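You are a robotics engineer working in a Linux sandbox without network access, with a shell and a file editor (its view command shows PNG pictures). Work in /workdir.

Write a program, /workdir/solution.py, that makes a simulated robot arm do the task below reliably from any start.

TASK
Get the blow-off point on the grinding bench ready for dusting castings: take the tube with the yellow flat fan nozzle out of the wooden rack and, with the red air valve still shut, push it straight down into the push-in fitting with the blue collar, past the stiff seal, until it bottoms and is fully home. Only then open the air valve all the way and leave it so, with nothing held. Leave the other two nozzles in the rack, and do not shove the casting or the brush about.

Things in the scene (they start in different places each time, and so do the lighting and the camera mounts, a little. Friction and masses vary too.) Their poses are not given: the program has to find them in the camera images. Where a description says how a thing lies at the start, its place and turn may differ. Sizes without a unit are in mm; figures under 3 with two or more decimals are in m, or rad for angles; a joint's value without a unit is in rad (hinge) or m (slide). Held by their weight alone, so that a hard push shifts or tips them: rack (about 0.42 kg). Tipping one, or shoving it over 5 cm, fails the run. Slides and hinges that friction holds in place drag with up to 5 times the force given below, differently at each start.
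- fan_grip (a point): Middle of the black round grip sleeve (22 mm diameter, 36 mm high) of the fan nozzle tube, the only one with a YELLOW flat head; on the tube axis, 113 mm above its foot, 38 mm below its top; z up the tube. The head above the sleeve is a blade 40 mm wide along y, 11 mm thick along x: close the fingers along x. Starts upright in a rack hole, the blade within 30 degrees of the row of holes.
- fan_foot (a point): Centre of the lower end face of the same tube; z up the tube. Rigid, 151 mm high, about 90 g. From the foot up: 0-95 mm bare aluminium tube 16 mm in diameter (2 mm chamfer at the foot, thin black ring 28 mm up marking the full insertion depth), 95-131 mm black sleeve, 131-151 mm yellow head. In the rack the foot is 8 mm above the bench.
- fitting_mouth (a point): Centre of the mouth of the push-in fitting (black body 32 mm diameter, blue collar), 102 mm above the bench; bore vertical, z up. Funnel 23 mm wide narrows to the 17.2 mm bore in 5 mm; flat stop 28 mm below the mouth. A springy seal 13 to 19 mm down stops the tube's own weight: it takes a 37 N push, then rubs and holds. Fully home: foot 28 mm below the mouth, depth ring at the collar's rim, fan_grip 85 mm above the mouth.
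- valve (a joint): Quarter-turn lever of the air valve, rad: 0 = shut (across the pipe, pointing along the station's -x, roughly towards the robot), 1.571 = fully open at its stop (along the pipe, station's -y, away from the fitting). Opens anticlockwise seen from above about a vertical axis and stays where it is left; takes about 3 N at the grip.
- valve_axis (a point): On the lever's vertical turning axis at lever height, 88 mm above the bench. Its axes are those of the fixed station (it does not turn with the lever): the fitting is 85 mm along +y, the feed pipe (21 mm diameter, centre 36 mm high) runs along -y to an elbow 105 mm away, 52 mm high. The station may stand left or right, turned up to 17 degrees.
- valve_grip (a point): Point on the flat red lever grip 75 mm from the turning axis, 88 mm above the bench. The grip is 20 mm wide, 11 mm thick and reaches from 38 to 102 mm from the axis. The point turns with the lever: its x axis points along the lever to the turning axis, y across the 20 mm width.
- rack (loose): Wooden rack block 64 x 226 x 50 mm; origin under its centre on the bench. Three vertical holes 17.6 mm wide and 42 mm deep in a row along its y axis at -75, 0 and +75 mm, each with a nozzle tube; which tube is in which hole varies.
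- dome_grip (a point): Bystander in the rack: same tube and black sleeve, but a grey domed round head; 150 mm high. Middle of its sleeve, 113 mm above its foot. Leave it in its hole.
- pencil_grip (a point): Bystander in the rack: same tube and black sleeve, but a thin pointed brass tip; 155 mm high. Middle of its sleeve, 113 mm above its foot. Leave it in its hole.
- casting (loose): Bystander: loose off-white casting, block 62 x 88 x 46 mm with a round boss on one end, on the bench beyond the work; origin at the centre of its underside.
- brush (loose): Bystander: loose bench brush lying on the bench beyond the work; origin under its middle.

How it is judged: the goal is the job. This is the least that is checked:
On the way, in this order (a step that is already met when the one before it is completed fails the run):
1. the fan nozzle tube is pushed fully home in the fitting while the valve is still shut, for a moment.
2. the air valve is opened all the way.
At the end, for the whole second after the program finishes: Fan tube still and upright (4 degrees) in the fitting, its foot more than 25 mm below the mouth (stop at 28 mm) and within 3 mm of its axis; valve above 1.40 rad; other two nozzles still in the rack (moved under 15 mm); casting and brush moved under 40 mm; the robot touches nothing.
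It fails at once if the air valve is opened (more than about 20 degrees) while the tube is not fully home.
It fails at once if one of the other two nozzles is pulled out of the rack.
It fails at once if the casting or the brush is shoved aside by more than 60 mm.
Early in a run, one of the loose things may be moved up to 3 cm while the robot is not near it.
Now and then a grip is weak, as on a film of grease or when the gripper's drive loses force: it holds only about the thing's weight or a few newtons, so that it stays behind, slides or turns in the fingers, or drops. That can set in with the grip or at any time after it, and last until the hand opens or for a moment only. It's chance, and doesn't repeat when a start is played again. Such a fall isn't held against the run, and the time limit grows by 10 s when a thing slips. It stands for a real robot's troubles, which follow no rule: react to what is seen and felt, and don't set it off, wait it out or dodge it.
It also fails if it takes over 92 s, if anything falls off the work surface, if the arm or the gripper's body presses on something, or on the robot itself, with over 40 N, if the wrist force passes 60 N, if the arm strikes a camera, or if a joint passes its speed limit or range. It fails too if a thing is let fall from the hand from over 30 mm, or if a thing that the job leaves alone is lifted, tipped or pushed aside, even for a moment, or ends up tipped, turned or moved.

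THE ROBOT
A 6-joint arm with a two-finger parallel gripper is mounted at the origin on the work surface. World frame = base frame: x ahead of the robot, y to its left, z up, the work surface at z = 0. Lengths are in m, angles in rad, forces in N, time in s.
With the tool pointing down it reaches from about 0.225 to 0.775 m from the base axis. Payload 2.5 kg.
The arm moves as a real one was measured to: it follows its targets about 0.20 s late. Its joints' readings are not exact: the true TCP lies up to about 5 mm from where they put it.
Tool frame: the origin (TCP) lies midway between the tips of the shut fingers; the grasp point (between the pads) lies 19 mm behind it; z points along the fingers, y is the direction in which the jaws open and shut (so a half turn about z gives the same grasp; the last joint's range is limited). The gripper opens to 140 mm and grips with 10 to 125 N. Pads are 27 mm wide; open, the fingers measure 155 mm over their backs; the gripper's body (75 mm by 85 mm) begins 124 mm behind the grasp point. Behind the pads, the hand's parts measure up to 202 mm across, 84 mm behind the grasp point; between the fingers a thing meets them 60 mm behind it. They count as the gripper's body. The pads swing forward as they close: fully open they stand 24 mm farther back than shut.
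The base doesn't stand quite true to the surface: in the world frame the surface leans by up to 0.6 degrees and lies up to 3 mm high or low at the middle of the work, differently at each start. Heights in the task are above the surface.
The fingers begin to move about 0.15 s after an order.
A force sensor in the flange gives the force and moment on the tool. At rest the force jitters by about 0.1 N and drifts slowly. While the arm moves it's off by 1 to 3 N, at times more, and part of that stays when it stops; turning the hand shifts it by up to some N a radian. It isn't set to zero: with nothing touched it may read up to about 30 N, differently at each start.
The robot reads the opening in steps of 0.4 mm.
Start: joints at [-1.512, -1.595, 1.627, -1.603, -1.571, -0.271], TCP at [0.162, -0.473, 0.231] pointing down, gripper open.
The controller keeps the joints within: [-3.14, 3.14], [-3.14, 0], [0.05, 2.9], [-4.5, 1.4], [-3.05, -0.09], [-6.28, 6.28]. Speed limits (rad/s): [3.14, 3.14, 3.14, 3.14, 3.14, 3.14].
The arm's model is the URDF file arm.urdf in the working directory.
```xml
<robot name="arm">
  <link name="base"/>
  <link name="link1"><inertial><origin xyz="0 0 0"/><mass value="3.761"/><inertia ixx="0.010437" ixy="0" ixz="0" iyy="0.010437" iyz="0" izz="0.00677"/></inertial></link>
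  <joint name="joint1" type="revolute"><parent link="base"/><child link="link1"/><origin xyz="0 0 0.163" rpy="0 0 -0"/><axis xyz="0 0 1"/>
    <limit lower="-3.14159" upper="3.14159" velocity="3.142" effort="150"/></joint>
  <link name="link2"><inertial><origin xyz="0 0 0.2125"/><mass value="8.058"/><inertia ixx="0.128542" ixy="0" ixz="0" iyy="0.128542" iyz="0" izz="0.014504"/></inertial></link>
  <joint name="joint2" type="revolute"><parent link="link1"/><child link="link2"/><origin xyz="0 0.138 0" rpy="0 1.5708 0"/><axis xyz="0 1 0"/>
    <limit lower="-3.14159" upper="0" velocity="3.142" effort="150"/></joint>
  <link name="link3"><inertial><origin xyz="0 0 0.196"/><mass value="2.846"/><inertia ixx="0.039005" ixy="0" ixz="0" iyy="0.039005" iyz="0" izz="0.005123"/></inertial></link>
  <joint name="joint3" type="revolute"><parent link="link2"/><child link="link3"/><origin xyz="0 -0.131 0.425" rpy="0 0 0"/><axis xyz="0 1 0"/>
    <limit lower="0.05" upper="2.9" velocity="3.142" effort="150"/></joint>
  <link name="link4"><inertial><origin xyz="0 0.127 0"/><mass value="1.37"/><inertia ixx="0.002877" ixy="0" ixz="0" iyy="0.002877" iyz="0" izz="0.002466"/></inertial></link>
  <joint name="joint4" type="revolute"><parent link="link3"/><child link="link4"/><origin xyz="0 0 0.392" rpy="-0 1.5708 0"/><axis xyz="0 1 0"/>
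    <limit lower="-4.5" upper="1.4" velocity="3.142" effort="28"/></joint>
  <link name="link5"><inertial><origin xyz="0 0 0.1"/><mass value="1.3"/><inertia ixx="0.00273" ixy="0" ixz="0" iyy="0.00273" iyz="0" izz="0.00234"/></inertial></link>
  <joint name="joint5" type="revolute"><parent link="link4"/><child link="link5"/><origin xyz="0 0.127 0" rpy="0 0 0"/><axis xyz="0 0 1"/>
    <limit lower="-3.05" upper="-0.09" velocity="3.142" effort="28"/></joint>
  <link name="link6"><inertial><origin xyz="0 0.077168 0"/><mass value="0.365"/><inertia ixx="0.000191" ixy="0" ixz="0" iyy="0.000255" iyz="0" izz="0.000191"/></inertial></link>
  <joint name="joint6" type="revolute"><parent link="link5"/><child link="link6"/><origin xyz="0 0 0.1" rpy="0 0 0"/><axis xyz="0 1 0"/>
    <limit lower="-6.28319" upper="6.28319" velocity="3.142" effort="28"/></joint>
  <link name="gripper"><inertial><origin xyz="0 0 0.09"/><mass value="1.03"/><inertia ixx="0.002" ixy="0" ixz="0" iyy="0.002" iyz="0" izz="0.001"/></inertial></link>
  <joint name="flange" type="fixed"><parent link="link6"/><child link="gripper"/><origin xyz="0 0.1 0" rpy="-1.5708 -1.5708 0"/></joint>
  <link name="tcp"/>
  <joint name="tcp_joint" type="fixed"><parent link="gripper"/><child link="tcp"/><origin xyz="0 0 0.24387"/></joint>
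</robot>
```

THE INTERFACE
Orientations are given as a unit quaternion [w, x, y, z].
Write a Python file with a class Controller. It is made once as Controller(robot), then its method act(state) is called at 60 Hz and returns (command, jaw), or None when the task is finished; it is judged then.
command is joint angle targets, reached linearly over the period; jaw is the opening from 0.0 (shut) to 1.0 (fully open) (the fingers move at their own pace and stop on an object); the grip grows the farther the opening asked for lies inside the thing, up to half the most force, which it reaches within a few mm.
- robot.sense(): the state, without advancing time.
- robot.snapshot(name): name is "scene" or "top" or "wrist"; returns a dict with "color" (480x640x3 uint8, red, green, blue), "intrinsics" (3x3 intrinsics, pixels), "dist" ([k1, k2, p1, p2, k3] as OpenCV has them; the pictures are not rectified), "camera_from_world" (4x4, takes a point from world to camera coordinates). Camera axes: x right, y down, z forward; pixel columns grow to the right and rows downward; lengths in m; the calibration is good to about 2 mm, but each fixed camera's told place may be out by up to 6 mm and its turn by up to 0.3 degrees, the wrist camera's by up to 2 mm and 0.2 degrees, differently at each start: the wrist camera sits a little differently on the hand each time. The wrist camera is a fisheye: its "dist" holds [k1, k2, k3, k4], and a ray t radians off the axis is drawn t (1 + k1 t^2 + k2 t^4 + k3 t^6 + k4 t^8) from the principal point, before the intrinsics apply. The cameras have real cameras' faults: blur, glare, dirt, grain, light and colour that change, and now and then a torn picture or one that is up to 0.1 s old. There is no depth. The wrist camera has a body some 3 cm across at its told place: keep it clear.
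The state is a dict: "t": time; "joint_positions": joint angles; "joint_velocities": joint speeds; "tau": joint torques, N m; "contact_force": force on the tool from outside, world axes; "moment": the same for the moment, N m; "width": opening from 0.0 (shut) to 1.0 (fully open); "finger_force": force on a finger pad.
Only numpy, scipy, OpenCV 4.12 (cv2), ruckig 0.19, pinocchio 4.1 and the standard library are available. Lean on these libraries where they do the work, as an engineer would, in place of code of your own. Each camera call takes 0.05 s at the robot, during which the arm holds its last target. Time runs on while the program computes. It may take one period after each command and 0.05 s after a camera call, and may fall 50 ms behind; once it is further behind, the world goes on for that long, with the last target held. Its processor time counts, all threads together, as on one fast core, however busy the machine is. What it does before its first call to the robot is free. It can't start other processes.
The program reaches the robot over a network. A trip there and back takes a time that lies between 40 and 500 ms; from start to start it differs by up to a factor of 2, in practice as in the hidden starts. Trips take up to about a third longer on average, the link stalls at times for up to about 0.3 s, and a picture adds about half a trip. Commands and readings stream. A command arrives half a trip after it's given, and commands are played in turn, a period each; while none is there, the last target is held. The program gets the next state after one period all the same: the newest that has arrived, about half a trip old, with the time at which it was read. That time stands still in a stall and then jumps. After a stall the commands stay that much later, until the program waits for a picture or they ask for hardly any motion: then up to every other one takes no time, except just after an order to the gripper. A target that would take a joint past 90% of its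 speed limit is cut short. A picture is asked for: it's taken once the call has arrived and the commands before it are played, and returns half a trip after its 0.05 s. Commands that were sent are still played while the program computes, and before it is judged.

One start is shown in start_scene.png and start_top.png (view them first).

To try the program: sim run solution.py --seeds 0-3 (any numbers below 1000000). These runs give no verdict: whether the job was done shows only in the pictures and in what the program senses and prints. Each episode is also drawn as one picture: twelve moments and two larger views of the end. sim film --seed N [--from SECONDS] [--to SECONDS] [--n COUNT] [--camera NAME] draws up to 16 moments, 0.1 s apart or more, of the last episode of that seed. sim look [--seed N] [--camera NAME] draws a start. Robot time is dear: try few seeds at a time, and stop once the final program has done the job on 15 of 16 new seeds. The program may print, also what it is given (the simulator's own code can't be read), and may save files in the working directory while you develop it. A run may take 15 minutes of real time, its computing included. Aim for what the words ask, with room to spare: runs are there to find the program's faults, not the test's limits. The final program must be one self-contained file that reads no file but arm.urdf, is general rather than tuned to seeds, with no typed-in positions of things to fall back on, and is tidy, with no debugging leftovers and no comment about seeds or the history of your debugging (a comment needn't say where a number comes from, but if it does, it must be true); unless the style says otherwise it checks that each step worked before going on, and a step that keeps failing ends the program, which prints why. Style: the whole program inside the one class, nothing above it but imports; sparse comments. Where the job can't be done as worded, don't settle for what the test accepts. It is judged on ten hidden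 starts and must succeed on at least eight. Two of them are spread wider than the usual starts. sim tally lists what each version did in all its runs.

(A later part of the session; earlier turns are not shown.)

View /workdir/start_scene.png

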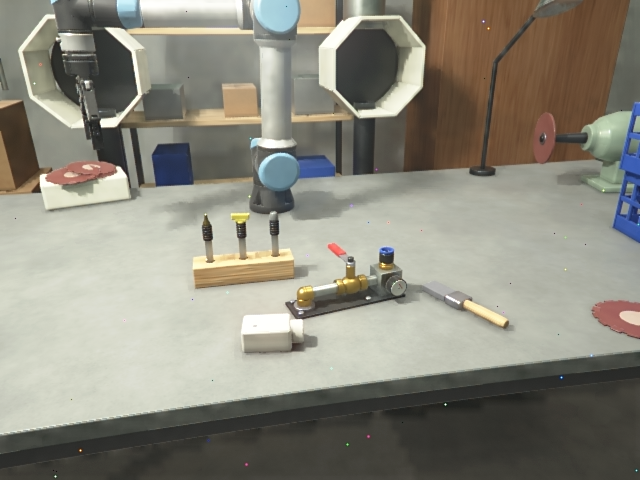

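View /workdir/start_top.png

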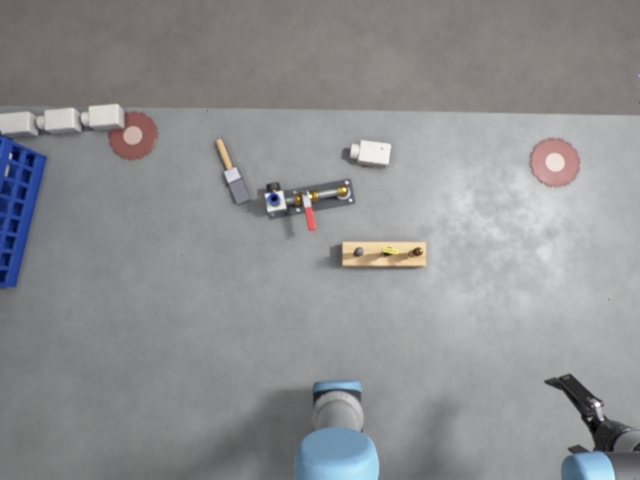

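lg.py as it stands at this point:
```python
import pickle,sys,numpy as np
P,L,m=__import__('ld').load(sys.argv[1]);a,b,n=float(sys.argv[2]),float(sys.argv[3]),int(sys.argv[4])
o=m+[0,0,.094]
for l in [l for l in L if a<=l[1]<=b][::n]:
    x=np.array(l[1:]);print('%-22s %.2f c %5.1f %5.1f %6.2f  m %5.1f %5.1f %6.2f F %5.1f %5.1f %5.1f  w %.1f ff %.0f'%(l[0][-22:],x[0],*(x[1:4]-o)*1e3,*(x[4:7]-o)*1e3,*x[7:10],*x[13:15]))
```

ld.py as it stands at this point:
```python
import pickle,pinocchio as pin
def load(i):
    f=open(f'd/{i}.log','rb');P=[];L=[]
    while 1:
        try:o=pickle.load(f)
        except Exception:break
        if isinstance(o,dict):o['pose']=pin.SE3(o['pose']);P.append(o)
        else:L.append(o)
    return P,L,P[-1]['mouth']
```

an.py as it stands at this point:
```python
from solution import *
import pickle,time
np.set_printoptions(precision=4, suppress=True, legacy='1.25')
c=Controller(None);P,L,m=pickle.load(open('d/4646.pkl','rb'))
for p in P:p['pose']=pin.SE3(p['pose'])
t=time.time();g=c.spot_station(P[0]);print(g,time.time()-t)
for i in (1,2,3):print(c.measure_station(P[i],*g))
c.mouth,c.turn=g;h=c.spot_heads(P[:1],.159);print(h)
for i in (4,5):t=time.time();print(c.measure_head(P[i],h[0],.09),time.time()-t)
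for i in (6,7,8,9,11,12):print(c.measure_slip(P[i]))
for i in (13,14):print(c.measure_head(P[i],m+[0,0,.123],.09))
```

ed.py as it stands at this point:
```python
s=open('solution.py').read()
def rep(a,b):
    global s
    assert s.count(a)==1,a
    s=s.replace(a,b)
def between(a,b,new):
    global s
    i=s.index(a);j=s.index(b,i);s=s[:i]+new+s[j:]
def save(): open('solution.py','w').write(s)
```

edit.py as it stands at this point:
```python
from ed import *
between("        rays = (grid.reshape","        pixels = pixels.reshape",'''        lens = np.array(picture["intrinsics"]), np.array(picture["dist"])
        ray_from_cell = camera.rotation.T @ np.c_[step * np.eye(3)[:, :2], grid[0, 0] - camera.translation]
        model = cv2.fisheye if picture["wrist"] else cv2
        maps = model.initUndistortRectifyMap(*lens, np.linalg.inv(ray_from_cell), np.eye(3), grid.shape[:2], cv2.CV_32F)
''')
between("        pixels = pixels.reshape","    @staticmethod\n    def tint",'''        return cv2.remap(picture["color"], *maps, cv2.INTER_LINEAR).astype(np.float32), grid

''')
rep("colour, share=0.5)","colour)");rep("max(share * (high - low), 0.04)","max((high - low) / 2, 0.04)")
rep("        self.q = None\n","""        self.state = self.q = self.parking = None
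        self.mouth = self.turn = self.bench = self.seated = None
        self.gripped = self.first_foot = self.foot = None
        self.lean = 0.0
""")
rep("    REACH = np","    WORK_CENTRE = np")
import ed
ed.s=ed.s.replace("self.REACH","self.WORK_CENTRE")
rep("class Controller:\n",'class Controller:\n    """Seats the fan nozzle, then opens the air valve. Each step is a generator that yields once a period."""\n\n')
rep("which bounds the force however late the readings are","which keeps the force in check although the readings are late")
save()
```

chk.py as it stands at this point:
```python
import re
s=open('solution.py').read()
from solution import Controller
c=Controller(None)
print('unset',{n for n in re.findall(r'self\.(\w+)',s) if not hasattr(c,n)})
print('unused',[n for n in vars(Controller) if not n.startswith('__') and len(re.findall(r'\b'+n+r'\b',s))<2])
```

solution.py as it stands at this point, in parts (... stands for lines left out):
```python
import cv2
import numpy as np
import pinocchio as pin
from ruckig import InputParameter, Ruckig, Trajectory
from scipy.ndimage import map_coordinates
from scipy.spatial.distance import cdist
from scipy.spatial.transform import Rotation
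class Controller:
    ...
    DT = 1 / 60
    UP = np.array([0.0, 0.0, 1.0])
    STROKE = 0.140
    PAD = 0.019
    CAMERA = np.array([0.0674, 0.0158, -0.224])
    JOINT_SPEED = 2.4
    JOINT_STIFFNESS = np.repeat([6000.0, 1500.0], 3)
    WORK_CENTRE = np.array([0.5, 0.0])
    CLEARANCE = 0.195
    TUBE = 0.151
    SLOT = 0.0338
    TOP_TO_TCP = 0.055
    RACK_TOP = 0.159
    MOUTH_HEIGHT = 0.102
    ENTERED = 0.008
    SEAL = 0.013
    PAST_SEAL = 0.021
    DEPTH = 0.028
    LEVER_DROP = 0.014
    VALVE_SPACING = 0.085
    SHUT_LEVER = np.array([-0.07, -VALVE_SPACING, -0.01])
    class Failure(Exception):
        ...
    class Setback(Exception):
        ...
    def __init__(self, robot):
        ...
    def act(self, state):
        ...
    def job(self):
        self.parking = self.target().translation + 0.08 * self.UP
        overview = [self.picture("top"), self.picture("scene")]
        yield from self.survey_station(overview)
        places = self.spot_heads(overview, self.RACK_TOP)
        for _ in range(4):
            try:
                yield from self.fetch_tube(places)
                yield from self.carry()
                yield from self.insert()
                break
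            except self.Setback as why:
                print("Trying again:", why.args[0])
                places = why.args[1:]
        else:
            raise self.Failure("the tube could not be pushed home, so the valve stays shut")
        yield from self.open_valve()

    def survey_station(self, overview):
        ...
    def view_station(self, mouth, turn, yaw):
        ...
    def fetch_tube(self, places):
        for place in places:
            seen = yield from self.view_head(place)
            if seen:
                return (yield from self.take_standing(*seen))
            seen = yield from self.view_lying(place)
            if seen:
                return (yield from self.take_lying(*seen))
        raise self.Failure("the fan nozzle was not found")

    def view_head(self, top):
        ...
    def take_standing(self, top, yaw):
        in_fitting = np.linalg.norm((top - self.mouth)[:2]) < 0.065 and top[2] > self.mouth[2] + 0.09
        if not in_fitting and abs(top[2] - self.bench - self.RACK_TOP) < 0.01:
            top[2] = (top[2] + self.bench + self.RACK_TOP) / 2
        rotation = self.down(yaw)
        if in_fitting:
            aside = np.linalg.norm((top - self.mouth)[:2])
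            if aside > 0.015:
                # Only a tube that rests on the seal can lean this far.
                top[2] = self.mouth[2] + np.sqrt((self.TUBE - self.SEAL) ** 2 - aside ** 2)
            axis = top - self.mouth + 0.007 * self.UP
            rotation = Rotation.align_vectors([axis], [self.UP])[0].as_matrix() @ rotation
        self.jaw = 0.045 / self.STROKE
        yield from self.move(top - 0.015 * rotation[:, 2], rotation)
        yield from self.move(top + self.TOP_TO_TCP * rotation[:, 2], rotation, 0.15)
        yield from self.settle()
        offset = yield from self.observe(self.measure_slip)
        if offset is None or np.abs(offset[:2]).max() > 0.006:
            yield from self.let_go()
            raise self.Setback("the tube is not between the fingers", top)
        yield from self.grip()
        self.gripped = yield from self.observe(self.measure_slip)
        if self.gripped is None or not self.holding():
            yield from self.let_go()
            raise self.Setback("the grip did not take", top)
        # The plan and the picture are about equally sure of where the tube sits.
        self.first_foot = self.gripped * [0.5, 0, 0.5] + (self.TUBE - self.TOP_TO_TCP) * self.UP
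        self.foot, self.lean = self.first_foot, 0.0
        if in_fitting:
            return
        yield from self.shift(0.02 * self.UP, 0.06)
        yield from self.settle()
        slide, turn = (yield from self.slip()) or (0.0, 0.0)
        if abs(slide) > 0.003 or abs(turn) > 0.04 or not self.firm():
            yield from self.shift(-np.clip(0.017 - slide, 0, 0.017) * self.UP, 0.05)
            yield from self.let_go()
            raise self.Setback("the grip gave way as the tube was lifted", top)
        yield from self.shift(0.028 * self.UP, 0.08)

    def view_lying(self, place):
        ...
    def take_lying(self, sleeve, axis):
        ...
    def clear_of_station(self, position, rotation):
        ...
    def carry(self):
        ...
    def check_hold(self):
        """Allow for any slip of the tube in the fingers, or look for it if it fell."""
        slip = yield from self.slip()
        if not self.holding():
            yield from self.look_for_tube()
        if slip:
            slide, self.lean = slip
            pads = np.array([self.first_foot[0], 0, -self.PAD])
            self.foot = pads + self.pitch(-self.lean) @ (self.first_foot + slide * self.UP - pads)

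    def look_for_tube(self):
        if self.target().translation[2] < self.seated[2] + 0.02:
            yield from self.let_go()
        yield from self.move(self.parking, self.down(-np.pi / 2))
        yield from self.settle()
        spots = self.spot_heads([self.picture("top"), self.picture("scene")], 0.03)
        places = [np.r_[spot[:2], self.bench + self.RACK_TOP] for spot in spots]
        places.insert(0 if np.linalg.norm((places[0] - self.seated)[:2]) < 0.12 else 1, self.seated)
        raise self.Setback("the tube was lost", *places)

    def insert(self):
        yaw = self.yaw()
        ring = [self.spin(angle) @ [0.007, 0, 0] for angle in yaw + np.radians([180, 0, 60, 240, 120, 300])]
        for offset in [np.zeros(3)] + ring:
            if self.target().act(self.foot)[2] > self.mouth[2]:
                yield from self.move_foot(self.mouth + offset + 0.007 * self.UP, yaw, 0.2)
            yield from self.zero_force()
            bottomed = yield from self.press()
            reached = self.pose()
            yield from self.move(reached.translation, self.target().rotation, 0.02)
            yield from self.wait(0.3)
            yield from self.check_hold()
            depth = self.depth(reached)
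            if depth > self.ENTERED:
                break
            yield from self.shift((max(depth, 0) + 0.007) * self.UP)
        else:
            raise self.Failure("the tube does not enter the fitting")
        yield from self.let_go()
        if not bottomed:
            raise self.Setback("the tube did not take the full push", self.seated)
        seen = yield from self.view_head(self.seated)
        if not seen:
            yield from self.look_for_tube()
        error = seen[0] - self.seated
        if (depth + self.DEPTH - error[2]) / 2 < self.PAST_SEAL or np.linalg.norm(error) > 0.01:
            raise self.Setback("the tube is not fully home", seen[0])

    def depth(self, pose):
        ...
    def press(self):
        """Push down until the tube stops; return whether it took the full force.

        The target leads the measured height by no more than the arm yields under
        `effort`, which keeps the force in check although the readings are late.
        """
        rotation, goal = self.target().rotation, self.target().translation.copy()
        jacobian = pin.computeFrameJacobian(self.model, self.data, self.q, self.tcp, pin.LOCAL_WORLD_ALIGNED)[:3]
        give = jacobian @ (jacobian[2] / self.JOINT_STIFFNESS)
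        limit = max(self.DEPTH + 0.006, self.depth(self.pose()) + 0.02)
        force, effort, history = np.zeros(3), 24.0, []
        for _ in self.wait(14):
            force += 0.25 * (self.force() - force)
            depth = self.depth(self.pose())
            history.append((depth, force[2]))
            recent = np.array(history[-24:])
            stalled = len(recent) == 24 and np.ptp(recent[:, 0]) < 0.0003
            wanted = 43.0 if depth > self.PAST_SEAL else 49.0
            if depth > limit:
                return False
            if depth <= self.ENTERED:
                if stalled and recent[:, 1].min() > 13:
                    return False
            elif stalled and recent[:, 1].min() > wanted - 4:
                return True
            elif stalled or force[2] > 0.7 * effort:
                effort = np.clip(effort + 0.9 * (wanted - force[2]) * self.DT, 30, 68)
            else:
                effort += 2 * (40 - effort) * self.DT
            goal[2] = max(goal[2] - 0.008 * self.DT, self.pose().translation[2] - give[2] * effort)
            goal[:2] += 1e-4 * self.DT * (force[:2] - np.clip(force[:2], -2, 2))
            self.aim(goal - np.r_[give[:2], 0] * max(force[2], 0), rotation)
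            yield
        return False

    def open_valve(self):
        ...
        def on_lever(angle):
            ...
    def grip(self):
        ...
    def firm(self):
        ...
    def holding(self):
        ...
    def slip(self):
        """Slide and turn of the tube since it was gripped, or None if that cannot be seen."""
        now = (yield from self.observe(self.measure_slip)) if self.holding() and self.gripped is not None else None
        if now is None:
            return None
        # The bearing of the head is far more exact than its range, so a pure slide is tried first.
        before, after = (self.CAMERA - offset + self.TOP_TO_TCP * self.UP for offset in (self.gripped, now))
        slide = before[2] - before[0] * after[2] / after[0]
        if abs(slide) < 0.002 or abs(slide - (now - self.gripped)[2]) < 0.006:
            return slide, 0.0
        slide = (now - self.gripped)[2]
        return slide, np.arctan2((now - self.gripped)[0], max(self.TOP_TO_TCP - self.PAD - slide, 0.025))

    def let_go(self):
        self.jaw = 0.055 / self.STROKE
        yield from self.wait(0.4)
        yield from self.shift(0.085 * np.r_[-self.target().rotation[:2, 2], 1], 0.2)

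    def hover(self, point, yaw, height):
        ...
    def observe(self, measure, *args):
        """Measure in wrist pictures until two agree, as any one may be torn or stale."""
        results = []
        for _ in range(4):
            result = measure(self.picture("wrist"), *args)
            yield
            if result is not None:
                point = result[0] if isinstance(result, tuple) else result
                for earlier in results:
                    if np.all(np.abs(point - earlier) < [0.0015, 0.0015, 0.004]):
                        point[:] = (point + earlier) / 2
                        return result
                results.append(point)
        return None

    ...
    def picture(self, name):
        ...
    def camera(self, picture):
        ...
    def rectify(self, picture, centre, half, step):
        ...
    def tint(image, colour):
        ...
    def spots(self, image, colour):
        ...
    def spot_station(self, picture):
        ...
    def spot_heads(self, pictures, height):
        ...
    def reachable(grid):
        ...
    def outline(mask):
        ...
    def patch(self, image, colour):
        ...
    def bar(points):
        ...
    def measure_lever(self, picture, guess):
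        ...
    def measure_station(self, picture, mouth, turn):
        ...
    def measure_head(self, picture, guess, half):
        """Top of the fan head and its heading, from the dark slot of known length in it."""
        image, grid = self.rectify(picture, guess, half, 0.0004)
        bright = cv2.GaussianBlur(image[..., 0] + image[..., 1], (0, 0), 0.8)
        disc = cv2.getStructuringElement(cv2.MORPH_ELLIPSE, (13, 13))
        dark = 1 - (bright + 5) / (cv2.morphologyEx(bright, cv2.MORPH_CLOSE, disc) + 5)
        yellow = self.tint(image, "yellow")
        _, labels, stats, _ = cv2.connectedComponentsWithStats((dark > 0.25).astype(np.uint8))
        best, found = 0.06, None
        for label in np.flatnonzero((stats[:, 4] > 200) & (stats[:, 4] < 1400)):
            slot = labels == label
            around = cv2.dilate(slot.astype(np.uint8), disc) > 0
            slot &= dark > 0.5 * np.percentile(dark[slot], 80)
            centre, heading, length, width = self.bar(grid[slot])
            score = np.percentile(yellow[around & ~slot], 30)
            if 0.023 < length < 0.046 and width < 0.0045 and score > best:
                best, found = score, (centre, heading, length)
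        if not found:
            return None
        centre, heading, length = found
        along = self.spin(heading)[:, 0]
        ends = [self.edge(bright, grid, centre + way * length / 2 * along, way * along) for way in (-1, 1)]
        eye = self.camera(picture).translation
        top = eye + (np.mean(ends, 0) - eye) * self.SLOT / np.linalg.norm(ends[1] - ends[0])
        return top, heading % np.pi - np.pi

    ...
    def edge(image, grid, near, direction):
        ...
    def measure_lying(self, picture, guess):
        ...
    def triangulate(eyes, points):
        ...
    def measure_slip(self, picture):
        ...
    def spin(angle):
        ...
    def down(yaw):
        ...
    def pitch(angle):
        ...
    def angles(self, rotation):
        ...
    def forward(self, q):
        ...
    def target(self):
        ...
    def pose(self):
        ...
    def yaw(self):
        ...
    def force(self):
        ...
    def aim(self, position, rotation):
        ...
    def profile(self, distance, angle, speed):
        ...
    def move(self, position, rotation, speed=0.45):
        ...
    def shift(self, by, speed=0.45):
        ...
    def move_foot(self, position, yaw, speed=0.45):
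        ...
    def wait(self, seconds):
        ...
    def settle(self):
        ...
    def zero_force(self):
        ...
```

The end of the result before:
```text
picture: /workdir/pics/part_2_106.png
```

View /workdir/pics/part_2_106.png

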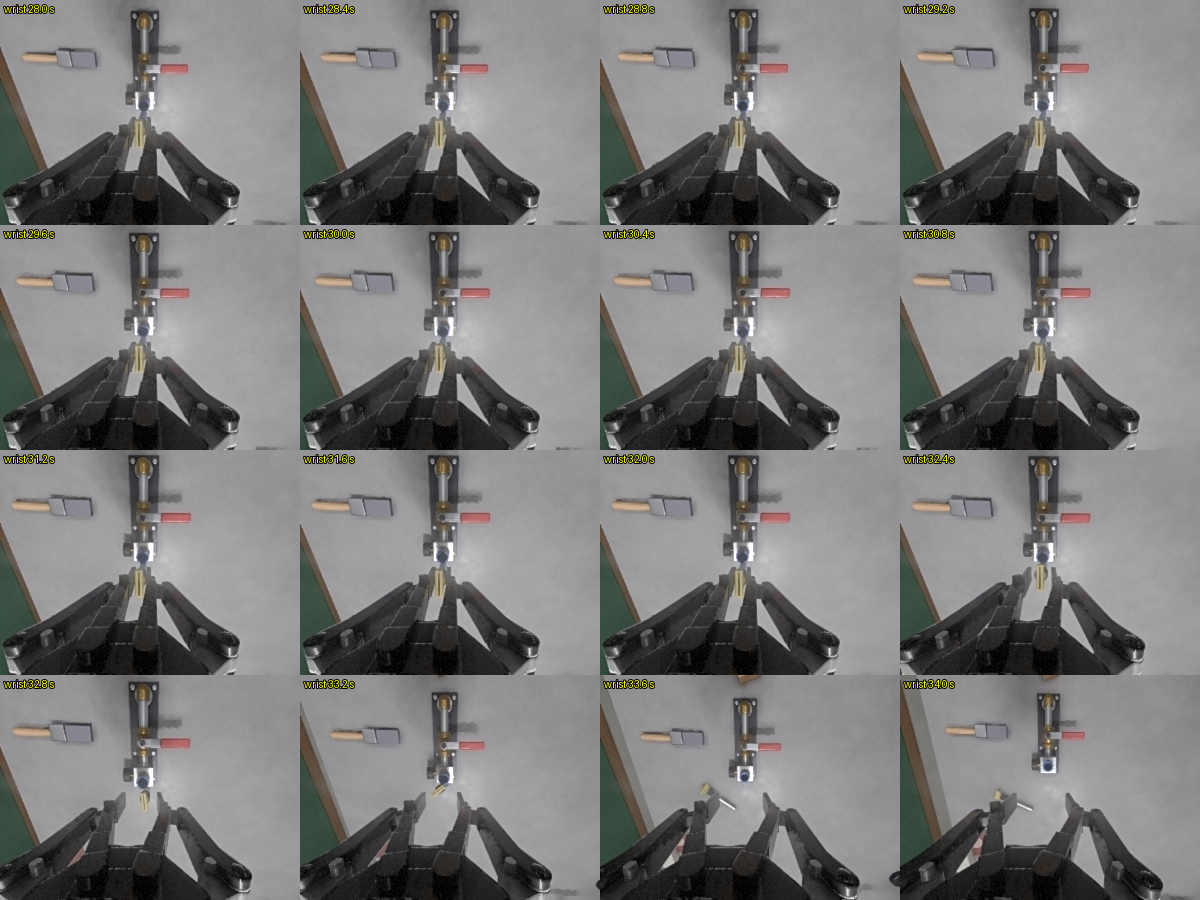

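```bash
cd /workdir; cat > f_log.py <<'E'
    def observe(s,m,*a):
        r=yield from super().observe(m,*a); print('%.1f'%s.state['t'],m.__name__,r); return r
    def check_hold(s):
        yield from super().check_hold(); print('hold',s.foot,s.lean)
E
cat solution.py devtail.py f_log.py > dev.py; sim run dev.py --seeds 106; id=$(ls -t d | head -1 | cut -c1-4); python3 lg.py $id 22 33 20; python3 - <<E
import ld,cv2,numpy as np
from solution import *
c=Controller(None);P,L,m=ld.load('$id');I=[]
for p in P:
    if 12.5<p['t']<32.5:
        c.camera_shift=p['shift'];print(p['t'],c.measure_slip(p));I.append(p['color'][170:400,230:350,::-1])
cv2.imwrite('m.png',cv2.resize(np.hstack(I[::2]),None,fx=2.5,fy=2.5))
E
```

View /workdir/m.png

```text
seed 106: ran (48.02 s)
  peaks (forces smoothed over 0.04 s; joint_speed as a share of its limit): {'wrist_N': 45.08, 'joint_speed': 0.64}
  printed:
    ID adf8
    4.4 measure_station (array([0.5375, 0.2944, 0.0968]), -0.014190918599394767)
    8.1 measure_station (array([0.5398, 0.2929, 0.0965]), -0.010248062023300489)
    10.8 measure_head (array([ 0.5746, -0.1484,  0.153 ]), -0.7783782738096785)
    14.0 measure_slip [ 0.0007  0.0012 -0.0029]
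    16.2 measure_slip [ 0.002   0.0021 -0.0053]
    17.9 measure_slip [ 0.002   0.0022 -0.0054]
    22.4 measure_slip [-0.0016  0.001   0.0055]
    hold [0.001 0.    0.095] 0.0
    31.7 measure_slip None
    hold [0.001 0.    0.095] 0.0
    34.9 measure_head (array([0.5388, 0.2933, 0.2238]), -1.5707963267948966)
    46.6 measure_lever [0.5373 0.138  0.0866]
    Done: tube fully home, valve seen at 1.58 rad
seed 106 drawn, picture: /workdir/pics/film_42_106.png
1 run
d/slip/observe/observe 22.12 c   0.0   1.0  92.36  m  -0.0   1.0  92.27 F   1.6  -3.2   0.9  w 19.1 ff 61
insert/move_foot/move  22.73 c  -0.0   1.0  62.32  m  -0.0   1.0  92.05 F   2.3  -3.6   1.9  w 19.1 ff 61
insert/move_foot/move  23.07 c   0.0   1.0   9.79  m   0.4   1.1  67.39 F   2.4  -4.5   2.5  w 19.1 ff 61
sert/zero_force/settle 23.39 c   0.0   1.0   7.98  m   0.0   1.0  17.54 F   2.6  -3.6   2.1  w 19.1 ff 61
sert/zero_force/settle 23.73 c   0.0   1.0   7.98  m  -0.1   1.0   8.30 F   2.2  -3.9   2.6  w 19.1 ff 61
insert/zero_force      24.06 c   0.0   1.0   7.98  m  -0.1   1.0   7.90 F   2.0  -4.0   2.4  w 19.1 ff 61
insert/press           24.40 c  -0.0   1.0   5.45  m  -0.0   1.0   7.74 F  -0.3  -0.6   0.0  w 19.1 ff 61
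insert/press           24.73 c   0.0   1.0   3.14  m  -0.0   1.0   5.70 F  -0.2   0.1  -0.6  w 19.1 ff 61
insert/press           25.07 c   0.0   1.0   0.82  m  -0.1   1.0   3.37 F  -0.0   0.7  -0.5  w 19.1 ff 61
insert/press           25.39 c  -0.0   1.0  -1.54  m  -0.0   1.0   1.02 F   0.7  -0.1  -0.6  w 19.1 ff 61
insert/press           25.73 c   0.0   1.0  -3.91  m  -0.1   1.0  -1.35 F   0.0   0.3  -0.5  w 19.1 ff 61
insert/press           26.07 c  -0.0   1.0  -6.17  m  -0.0   0.9  -3.61 F  -0.5  -0.3   1.1  w 19.1 ff 61
insert/press           26.39 c   0.0   1.0  -8.36  m  -0.0   0.8  -5.80 F  -0.8  -0.1  -0.8  w 19.1 ff 61
insert/press           26.73 c   0.0   1.0 -10.84  m  -0.0   0.8  -8.10 F  -0.4  -1.2  -0.4  w 19.1 ff 61
insert/press           27.06 c  -0.1   1.0 -13.51  m  -0.0   0.8 -10.42 F  -0.9  -0.8   1.9  w 19.1 ff 61
insert/press           27.40 c  -0.5   0.8 -16.17  m   0.1   0.7 -12.30 F  -2.4  -2.5  12.3  w 19.1 ff 62
insert/press           27.67 c  -0.2   0.9 -18.84  m  -0.2   0.7 -14.94 F   0.2  -1.1   2.7  w 19.1 ff 61
insert/press           28.06 c  -0.1   1.0 -21.20  m  -0.2   0.7 -17.80 F  -0.7  -1.3   4.4  w 19.1 ff 61
insert/press           28.38 c  -0.0   1.0 -23.86  m  -0.1   0.7 -20.08 F   0.2  -0.8  -0.7  w 19.1 ff 61
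insert/press           28.73 c  -0.1   0.9 -26.53  m  -0.0   0.8 -22.68 F  -0.1  -0.6   2.7  w 19.1 ff 61
insert/press           29.05 c  -0.8   0.8 -28.31  m   0.4   0.9 -24.05 F  -4.4  -2.3  18.9  w 19.1 ff 63
insert/press           29.40 c  -2.0   0.4 -28.88  m   0.5   1.1 -24.45 F  -8.0  -2.4  40.4  w 19.5 ff 65
insert/press           29.73 c  -2.4   0.4 -29.05  m  -0.0   0.9 -24.58 F  -6.1  -2.2  44.0  w 19.5 ff 65
insert/move            30.07 c  -0.4   0.8 -25.10  m  -0.4   0.8 -24.63 F  -4.4  -2.1  44.6  w 19.1 ff 65
insert/wait            30.39 c  -0.1   0.9 -24.60  m  -0.0   0.7 -24.02 F  -2.0  -1.4  15.7  w 19.1 ff 62
insert/let_go/wait     31.91 c  -0.1   0.9 -24.60  m   0.2   0.7 -23.86 F  -0.3  -1.5   9.0  w 19.1 ff 62
sert/let_go/shift/move 32.25 c  -0.1   0.9 -22.23  m  -0.1   0.9 -24.59 F   0.1  -0.3   0.7  w 54.9 ff 0
sert/let_go/shift/move 32.58 c  -0.1   0.9  32.00  m  -0.3   0.8 -21.81 F   0.1   0.9  -1.0  w 54.9 ff 0
sert/let_go/shift/move 32.92 c  -0.1   0.9  60.40  m   0.3   1.0  23.58 F  -0.4   1.1   0.3  w 54.9 ff 0
13.4333 [ 0.00070884  0.001181   -0.00296552]
13.7083 [ 0.0006392   0.00116598 -0.00280273]
15.5917 [ 0.00196829  0.00209892 -0.00527471]
15.8833 [ 0.00197301  0.00211512 -0.00528276]
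17.2833 [ 0.00198843  0.00216114 -0.00533851]
17.6 [ 0.00201983  0.00215033 -0.00544344]
21.8167 [-0.00162956  0.00099934  0.00546809]
22.125 [-0.00165746  0.0010092   0.00548577]
30.475 None
30.775 None
31.05 None
31.3417 None
```

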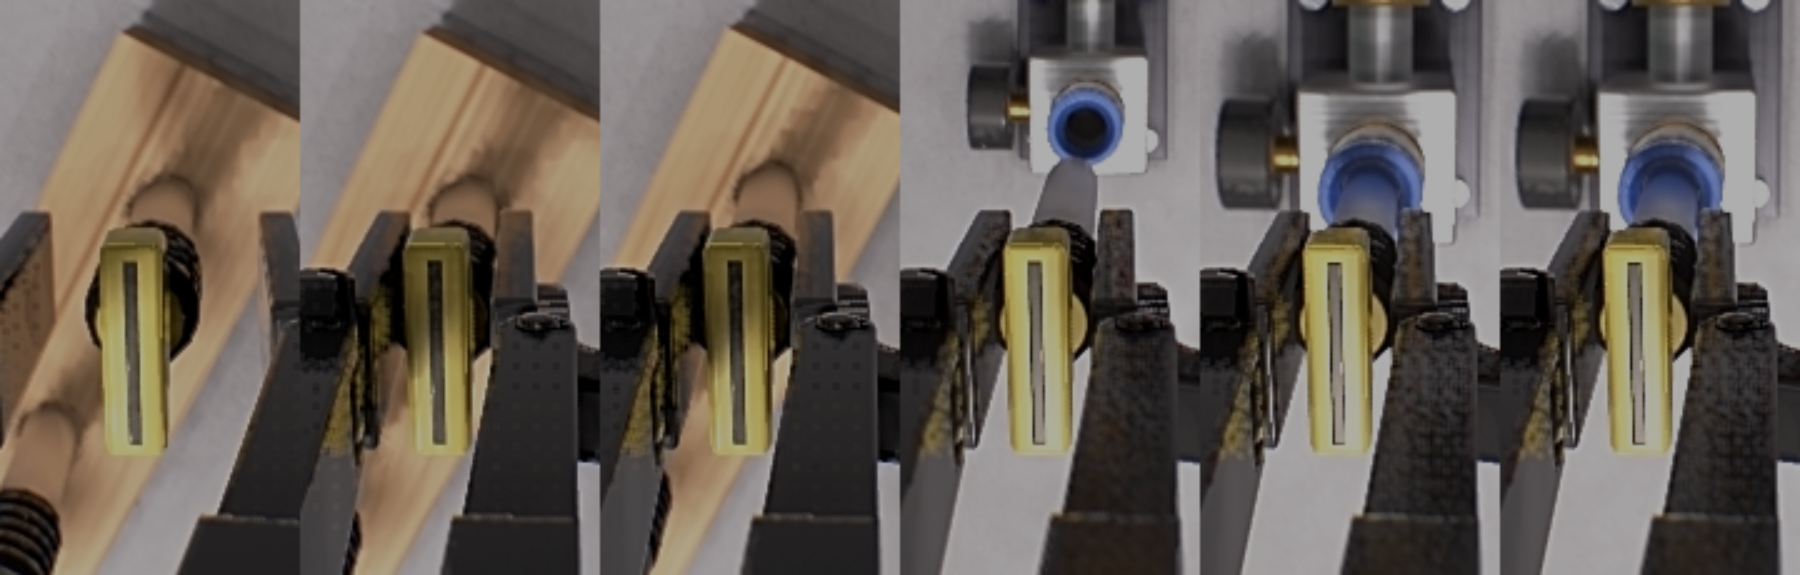

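```bash
cd /workdir; cp solution.py v5.py; cat > an.py <<'E'
import ld,glob,numpy as np
np.set_printoptions(precision=1,suppress=True,linewidth=220)
src=open('v5.py').read()
ids='0012 9a4c fd3a 8074 bcd9 524a 8c70 bf42 16be f647 adf8 7262 9541 b425'.split()
D={i:ld.load(i) for i in ids}
for k in (0,1.2,1.6,2.0):
    g={};exec(src.replace("image[..., 0] + image[..., 1], (0","np.maximum(image[..., 0] + image[..., 1]-%f*image[...,2],0), (0"%k),g);c=g['Controller'](None);print('k',k)
    for i in ids:
        P,L,m=D[i];T=np.array([l[1] for l in L]);R=[];n=0;H=[];tmax=99 if ids.index(i)<11 else 19
        for p in P[6:]:
            l=L[min(np.searchsorted(T,p['t'],'right')-1,len(L)-1)];c.camera_shift=p['shift']
            if l[-1]>50 and p['t']<tmax:
                r=c.measure_slip(p)
                if r is None:n+=1
                else:R.append(r*1e3)
            elif 'view_head' in l[0] and p['t']<tmax:
                e=c.camera(p).translation;s=np.linalg.norm((e-m)[:2])<.02;z=m[2]+(.123 if s else .057)
                r=c.measure_head(p,np.r_[e[:2],z],.09);H.append((r[0][2]-z)*1e3 if r else np.nan)
        R=np.array(R);print(' ',i,'miss',n,'mean',R.mean(0),'ptp z %.1f bearing %.2f'%(np.ptp(R[:,2]),np.ptp(R[:,0]+.4*R[:,2])),np.array(H))
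E
python3 an.py
```

```text
k 0
  0012 miss 0 mean [ 0.2  1.5 -0.9] ptp z 0.7 bearing 0.05 [-1.5 -1.6  2.1  2.4]
  9a4c miss 0 mean [-0.8  0.6 -2.8] ptp z 0.6 bearing 0.15 [ 1.5  1.6 -1.4 -1.2]
  fd3a miss 0 mean [-0.2  1.3 -1.4] ptp z 0.7 bearing 0.06 [-1.2 -1.2  0.3  0.4]
  8074 miss 0 mean [-0.7  1.1 -0.8] ptp z 0.7 bearing 0.17 [-2.  -2.3  1.8  1.2]
  bcd9 miss 0 mean [-0.5  1.  -2.1] ptp z 1.4 bearing 0.09 [0.6 1.5 2.1 1.8]
  524a miss 0 mean [-0.2  1.7 -1.2] ptp z 0.6 bearing 0.42 [-3.6 -3.8  3.7  3. ]
  8c70 miss 0 mean [-0.8  0.5 -2.2] ptp z 3.0 bearing 0.09 [-2.5 -2.6 -0.2 -0.3]
  bf42 miss 0 mean [-1.2  1.1 -0.7] ptp z 1.0 bearing 0.06 [0.8 0.8 2.1 1.4]
  16be miss 0 mean [-0.3  1.1 -3. ] ptp z 0.9 bearing 0.05 [ 0.1 -0.1  0.7  0.6]
  f647 miss 0 mean [ 0.1  0.6 -1.8] ptp z 4.6 bearing 0.37 [-2.8 -2.6 -1.5 -2.4]
  adf8 miss 4 mean [ 0.8  1.8 -1.7] ptp z 10.9 bearing 0.72 [-1.  -0.7  4.3  4.3]
  7262 miss 0 mean [ 0.9  2.  -6.8] ptp z 0.4 bearing 0.10 [1.3 2.1]
  9541 miss 0 mean [-0.3  1.  -5.2] ptp z 0.2 bearing 0.01 [1.  1.2]
  b425 miss 0 mean [ 0.9  1.8 -4.8] ptp z 3.1 bearing 0.33 [2.6 2.9]
k 1.2
  0012 miss 0 mean [ 0.2  1.5 -0.8] ptp z 1.0 bearing 0.04 [-2.5 -2.5  1.9  2.2]
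  9a4c miss 0 mean [-0.9  0.5 -2.6] ptp z 1.1 bearing 0.06 [ 0.7  1.1 -2.2 -2. ]
  fd3a miss 0 mean [-0.3  1.2 -1.1] ptp z 0.6 bearing 0.06 [-2.3 -2.3  0.2  0.2]
  8074 miss 0 mean [-0.7  1.1 -0.6] ptp z 0.8 bearing 0.16 [-3.1 -3.2  0.3 -0. ]
  bcd9 miss 0 mean [-0.7  1.  -1.7] ptp z 1.3 bearing 0.09 [0.2 0.9 2.2 1.7]
  524a miss 0 mean [-0.3  1.7 -1. ] ptp z 0.6 bearing 0.42 [-4.1 -4.4  3.4  2.4]
  8c70 miss 0 mean [-0.9  0.5 -1.8] ptp z 1.8 bearing 0.15 [-3.1 -3.2 -0.8 -0.8]
  bf42 miss 0 mean [-1.2  1.1 -0.8] ptp z 1.5 bearing 0.03 [0.3 0.3 1.2 1.1]
  16be miss 0 mean [-0.4  1.1 -2.9] ptp z 1.1 bearing 0.03 [-0.7 -0.9  0.3  0.3]
  f647 miss 0 mean [-0.6  0.4  0.2] ptp z 1.2 bearing 0.24 [-4.1 -3.7 -2.2 -2.8]
  adf8 miss 3 mean [-3.   0.7 10.1] ptp z 76.5 bearing 7.91 [-1.5 -1.3  3.6  3.6]
  7262 miss 0 mean [-0.4  1.6 -2.7] ptp z 0.3 bearing 0.08 [0.5 1.2]
  9541 miss 0 mean [-0.4  1.  -5. ] ptp z 0.2 bearing 0.02 [-0.   0.4]
  b425 miss 0 mean [ 0.6  1.7 -3.8] ptp z 1.7 bearing 0.18 [1.5 1.7]
k 1.6
  0012 miss 0 mean [ 0.1  1.5 -0.7] ptp z 1.4 bearing 0.05 [-3.3 -3.1  1.7  2.1]
  9a4c miss 0 mean [-1.   0.5 -2.2] ptp z 1.7 bearing 0.07 [ 0.   0.5 -3.4 -3.1]
  fd3a miss 0 mean [-0.4  1.2 -0.9] ptp z 0.6 bearing 0.05 [-3.1 -3.1 -0.  -0.1]
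  8074 miss 0 mean [-0.8  1.1 -0.3] ptp z 0.9 bearing 0.15 [-4.  -4.  -0.7 -0.9]
  bcd9 miss 0 mean [-0.8  1.  -1.3] ptp z 1.2 bearing 0.10 [-0.2  0.3  2.1  1.6]
  524a miss 0 mean [-0.3  1.6 -0.8] ptp z 0.5 bearing 0.41 [-4.5 -4.7  3.   1.6]
  8c70 miss 0 mean [-0.9  0.5 -1.6] ptp z 2.0 bearing 0.21 [-3.7 -3.9 -1.3 -1.1]
  bf42 miss 0 mean [-1.3  1.1 -0.7] ptp z 2.1 bearing 0.10 [-0.3 -0.4  0.5  0.1]
  16be miss 0 mean [-0.5  1.1 -2.7] ptp z 1.3 bearing 0.03 [-1.6 -1.8  0.4  0.4]
  f647 miss 0 mean [-0.7  0.4  0.5] ptp z 1.4 bearing 0.24 [-5.4 -4.9 -2.6 -3. ]
  adf8 miss 0 mean [-0.6  1.5  2. ] ptp z 9.9 bearing 1.11 [-1.8 -2.   2.7  2.6]
  7262 miss 0 mean [-0.6  1.5 -2. ] ptp z 0.2 bearing 0.05 [-0.5 -0.1]
  9541 miss 0 mean [-0.5  0.9 -4.8] ptp z 0.3 bearing 0.04 [-0.2 -0.5]
  b425 miss 0 mean [ 0.3  1.6 -2.9] ptp z 0.2 bearing 0.03 [0.7 0.8]
k 2.0
  0012 miss 0 mean [ 0.   1.4 -0.3] ptp z 2.1 bearing 0.12 [-5.3 -4.6  1.2  1.9]
  9a4c miss 0 mean [-1.6  0.4 -0.9] ptp z 2.9 bearing 0.25 [-4.  -3.  -8.8 -8. ]
  fd3a miss 0 mean [-0.5  1.1 -0.3] ptp z 0.9 bearing 0.06 [-4.2 -4.2 -0.6 -0.7]
  8074 miss 0 mean [-1.   1.1  0.4] ptp z 1.0 bearing 0.14 [-5.6 -5.4 -2.  -2. ]
  bcd9 miss 0 mean [-1.1  0.9 -0.2] ptp z 1.4 bearing 0.14 [-3.2 -3.3  1.4  0.3]
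  524a miss 0 mean [-0.6  1.5 -0.1] ptp z 0.4 bearing 0.39 [-6.1 -6.4  0.2 -2.9]
  8c70 miss 0 mean [-1.1  0.4 -0.8] ptp z 2.3 bearing 0.33 [-6.2 -6.7 -3.8 -2.3]
  bf42 miss 0 mean [-1.6  1.1  0.1] ptp z 4.1 bearing 0.31 [-4.  -3.9 -2.5 -4. ]
  16be miss 0 mean [-0.8  1.  -1.9] ptp z 1.2 bearing 0.05 [-2.4 -2.5  0.7  0.8]
  f647 miss 0 mean [-0.8  0.3  1. ] ptp z 2.5 bearing 0.24 [-8.2 -7.5 -3.  -2.7]
  adf8 miss 0 mean [ 0.9  2.1 -2.9] ptp z 9.8 bearing 0.90 [-3.2 -4.2 -0.3 -0.8]
  7262 miss 0 mean [-1.2  1.3 -0.2] ptp z 0.5 bearing 0.02 [-3.9 -4.6]
  9541 miss 0 mean [-0.8  0.8 -3.9] ptp z 0.5 bearing 0.09 [-3.1 -2.2]
  b425 miss 0 mean [ 0.2  1.6 -2.5] ptp z 0.3 bearing 0.05 [-1.3 -1.3]
```

```bash
cd /workdir; cat > edit.py <<'E'
from ed import *
import ed
rep("        bright = cv2.GaussianBlur(image[..., 0] + image[..., 1], (0, 0), 0.8)","        # Taking off the blue keeps the slot dark under white glare.\n        bright = cv2.GaussianBlur(np.maximum(image @ np.float32([1, 1, -1.65]), 0), (0, 0), 0.8)")
rep('"""Slide and turn of the tube since it was gripped, or None if that cannot be seen."""','"""How far the tube has slid down since it was gripped, or None if that cannot be seen."""')
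between("        # The bearing of the head","    def let_go",'''        # The bearing of the head gives the slide; its range, far less exact, has to bear that out.
        before, after = (self.CAMERA - offset + self.TOP_TO_TCP * self.UP for offset in (self.gripped, now))
        slide = before[2] - before[0] * after[2] / after[0]
        return slide if abs(slide) < 0.003 or abs(slide - (now - self.gripped)[2]) < 0.008 else None

''')
rep("slide, turn = (yield from self.slip()) or (0.0, 0.0)","slide = (yield from self.slip()) or 0.0")
rep("abs(slide) > 0.003 or abs(turn) > 0.04 or","abs(slide) > 0.004 or")
between('''        slip = yield from self.slip()
        if not self.holding''',"    def look_for_tube",'''        slide = yield from self.slip()
        if not self.holding():
            yield from self.look_for_tube()
        if slide is not None:
            self.foot = self.first_foot + slide * self.UP

''')
rep("np.abs(offset[:2]).max() > 0.006","np.any(np.abs(offset[:2]) > [0.008, 0.006])")
rep('''        raise self.Failure("the fan nozzle was not found")''','''        yield from self.look_for_tube()''')
rep('"the tube was lost"','"the tube is not where it should be"')
rep("for _ in range(4):\n            try","for _ in range(5):\n            try")
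rep('''        yaw = self.yaw()
        ring''','''        yaw, inside = self.yaw(), self.depth(self.target()) > 0
        ring''')
rep("            if self.target().act(self.foot)[2] > self.mouth[2]:","            if not inside:")
rep('''            if depth > self.ENTERED:
                break
''','''            beside = not bottomed and self.firm() and depth > self.DEPTH + 0.003
            if inside or (depth > self.ENTERED and not beside):
                break
''')
rep("max(self.DEPTH + 0.006,","max(self.DEPTH + 0.007,")
rep("or np.linalg.norm(error) > 0.01:","or max(np.hypot(*error[:2]), error[2]) > 0.009:")
save()
E
python3 edit.py; python3 chk.py; cat solution.py devtail.py f_log.py f_push.py > devf.py; sim run devf.py --seeds 17 | grep -v measure_st;  sim run solution.py --seeds 106,200-207
```

```text
unset set()
unused ['PAD']
seed 17: ran (72.68 s, 0.12 s of it while the program computed)
  peaks (forces smoothed over 0.04 s; joint_speed as a share of its limit): {'wrist_N': 47.14, 'joint_speed': 0.69}
  printed:
    ID 40e4
    11.7 measure_head (array([0.5652, 0.1804, 0.1565]), -1.860875557899907)
    14.8 measure_slip [-0.0006  0.0002 -0.0034]
    17.3 measure_slip [-0.0006  0.0004 -0.0033]
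    19.4 measure_slip [-0.0005  0.0005 -0.0035]
    23.8 measure_slip [-0.0003  0.0006 -0.004 ]
    hold [-0.0003  0.      0.0942] 0.0
    35.6 measure_slip None
    hold [-0.0003  0.      0.0942] 0.0
    Trying again: the tube did not take the full push
    39.1 measure_head (array([ 0.534 , -0.0243,  0.2076]), -1.5431644789716665)
    41.4 measure_head (array([ 0.5347, -0.0283,  0.222 ]), -1.5396138580324472)
    44.6 measure_slip [-0.0048 -0.0006  0.0113]
    47.0 measure_slip [-0.0046 -0.0004  0.0108]
    55.0 measure_slip [-0.0001  0.0006 -0.0006]
    hold [-0.0023  0.      0.1012] 0.0
    58.7 measure_head (array([ 0.5362, -0.0696,  0.2209]), -1.5475908935735962)
    71.1 measure_lever [ 0.5241 -0.2231  0.0882]
    Done: tube fully home, valve seen at 1.57 rad
seed 17 drawn, picture: /workdir/pics/film_43_17.png
1 run
seed 106: ran (47.73 s, 0.11 s of it while the program computed)
  peaks (forces smoothed over 0.04 s; joint_speed as a share of its limit): {'wrist_N': 45.04, 'joint_speed': 0.64}
  printed:
    Done: tube fully home, valve seen at 1.57 rad
seed 200: ran (45.59 s, 0.12 s of it while the program computed)
  peaks (forces smoothed over 0.04 s; joint_speed as a share of its limit): {'wrist_N': 43.66, 'joint_speed': 0.65}
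  printed:
    Done: tube fully home, valve seen at 1.56 rad
seed 201: ran (45.51 s, 0.12 s of it while the program computed)
  peaks (forces smoothed over 0.04 s; joint_speed as a share of its limit): {'wrist_N': 43.07, 'joint_speed': 0.69}
  printed:
    Done: tube fully home, valve seen at 1.57 rad
seed 202: ran (51.97 s, 0.11 s of it while the program computed)
  peaks (forces smoothed over 0.04 s; joint_speed as a share of its limit): {'wrist_N': 43.94, 'joint_speed': 0.68}
  printed:
    Done: tube fully home, valve seen at 1.57 rad
seed 203: ran (51.55 s, 0.06 s of it while the program computed)
  peaks (forces smoothed over 0.04 s; joint_speed as a share of its limit): {'wrist_N': 44.16, 'joint_speed': 0.7}
  printed:
    Done: tube fully home, valve seen at 1.56 rad
seed 204: ran (50.08 s, 0.06 s of it while the program computed)
  peaks (forces smoothed over 0.04 s; joint_speed as a share of its limit): {'wrist_N': 43.67, 'joint_speed': 0.66}
  printed:
    Done: tube fully home, valve seen at 1.57 rad
seed 205: ran (47.28 s, 0.11 s of it while the program computed)
  peaks (forces smoothed over 0.04 s; joint_speed as a share of its limit): {'wrist_N': 43.49, 'joint_speed': 0.66}
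  printed:
    Done: tube fully home, valve seen at 1.57 rad
seed 206: ran (44.64 s, 0.11 s of it while the program computed)
  peaks (forces smoothed over 0.04 s; joint_speed as a share of its limit): {'wrist_N': 43.8, 'joint_speed': 0.66}
  printed:
    Done: tube fully home, valve seen at 1.56 rad
seed 207: ran (50.72 s, 0.06 s of it while the program computed)
  peaks (forces smoothed over 0.04 s; joint_speed as a share of its limit): {'wrist_N': 43.83, 'joint_speed': 0.7}
  printed:
    Done: tube fully home, valve seen at 1.57 rad
seed 106 drawn, picture: /workdir/pics/film_52_106.png
seed 200 drawn, picture: /workdir/pics/film_52_200.png
seed 201 drawn, picture: /workdir/pics/film_52_201.png
seed 202 drawn, picture: /workdir/pics/film_52_202.png
seed 203 drawn, picture: /workdir/pics/film_52_203.png
seed 204 drawn, picture: /workdir/pics/film_52_204.png
seed 205 drawn, picture: /workdir/pics/film_52_205.png
seed 206 drawn, picture: /workdir/pics/film_52_206.png
seed 207 drawn, picture: /workdir/pics/film_52_207.png
9 run
```

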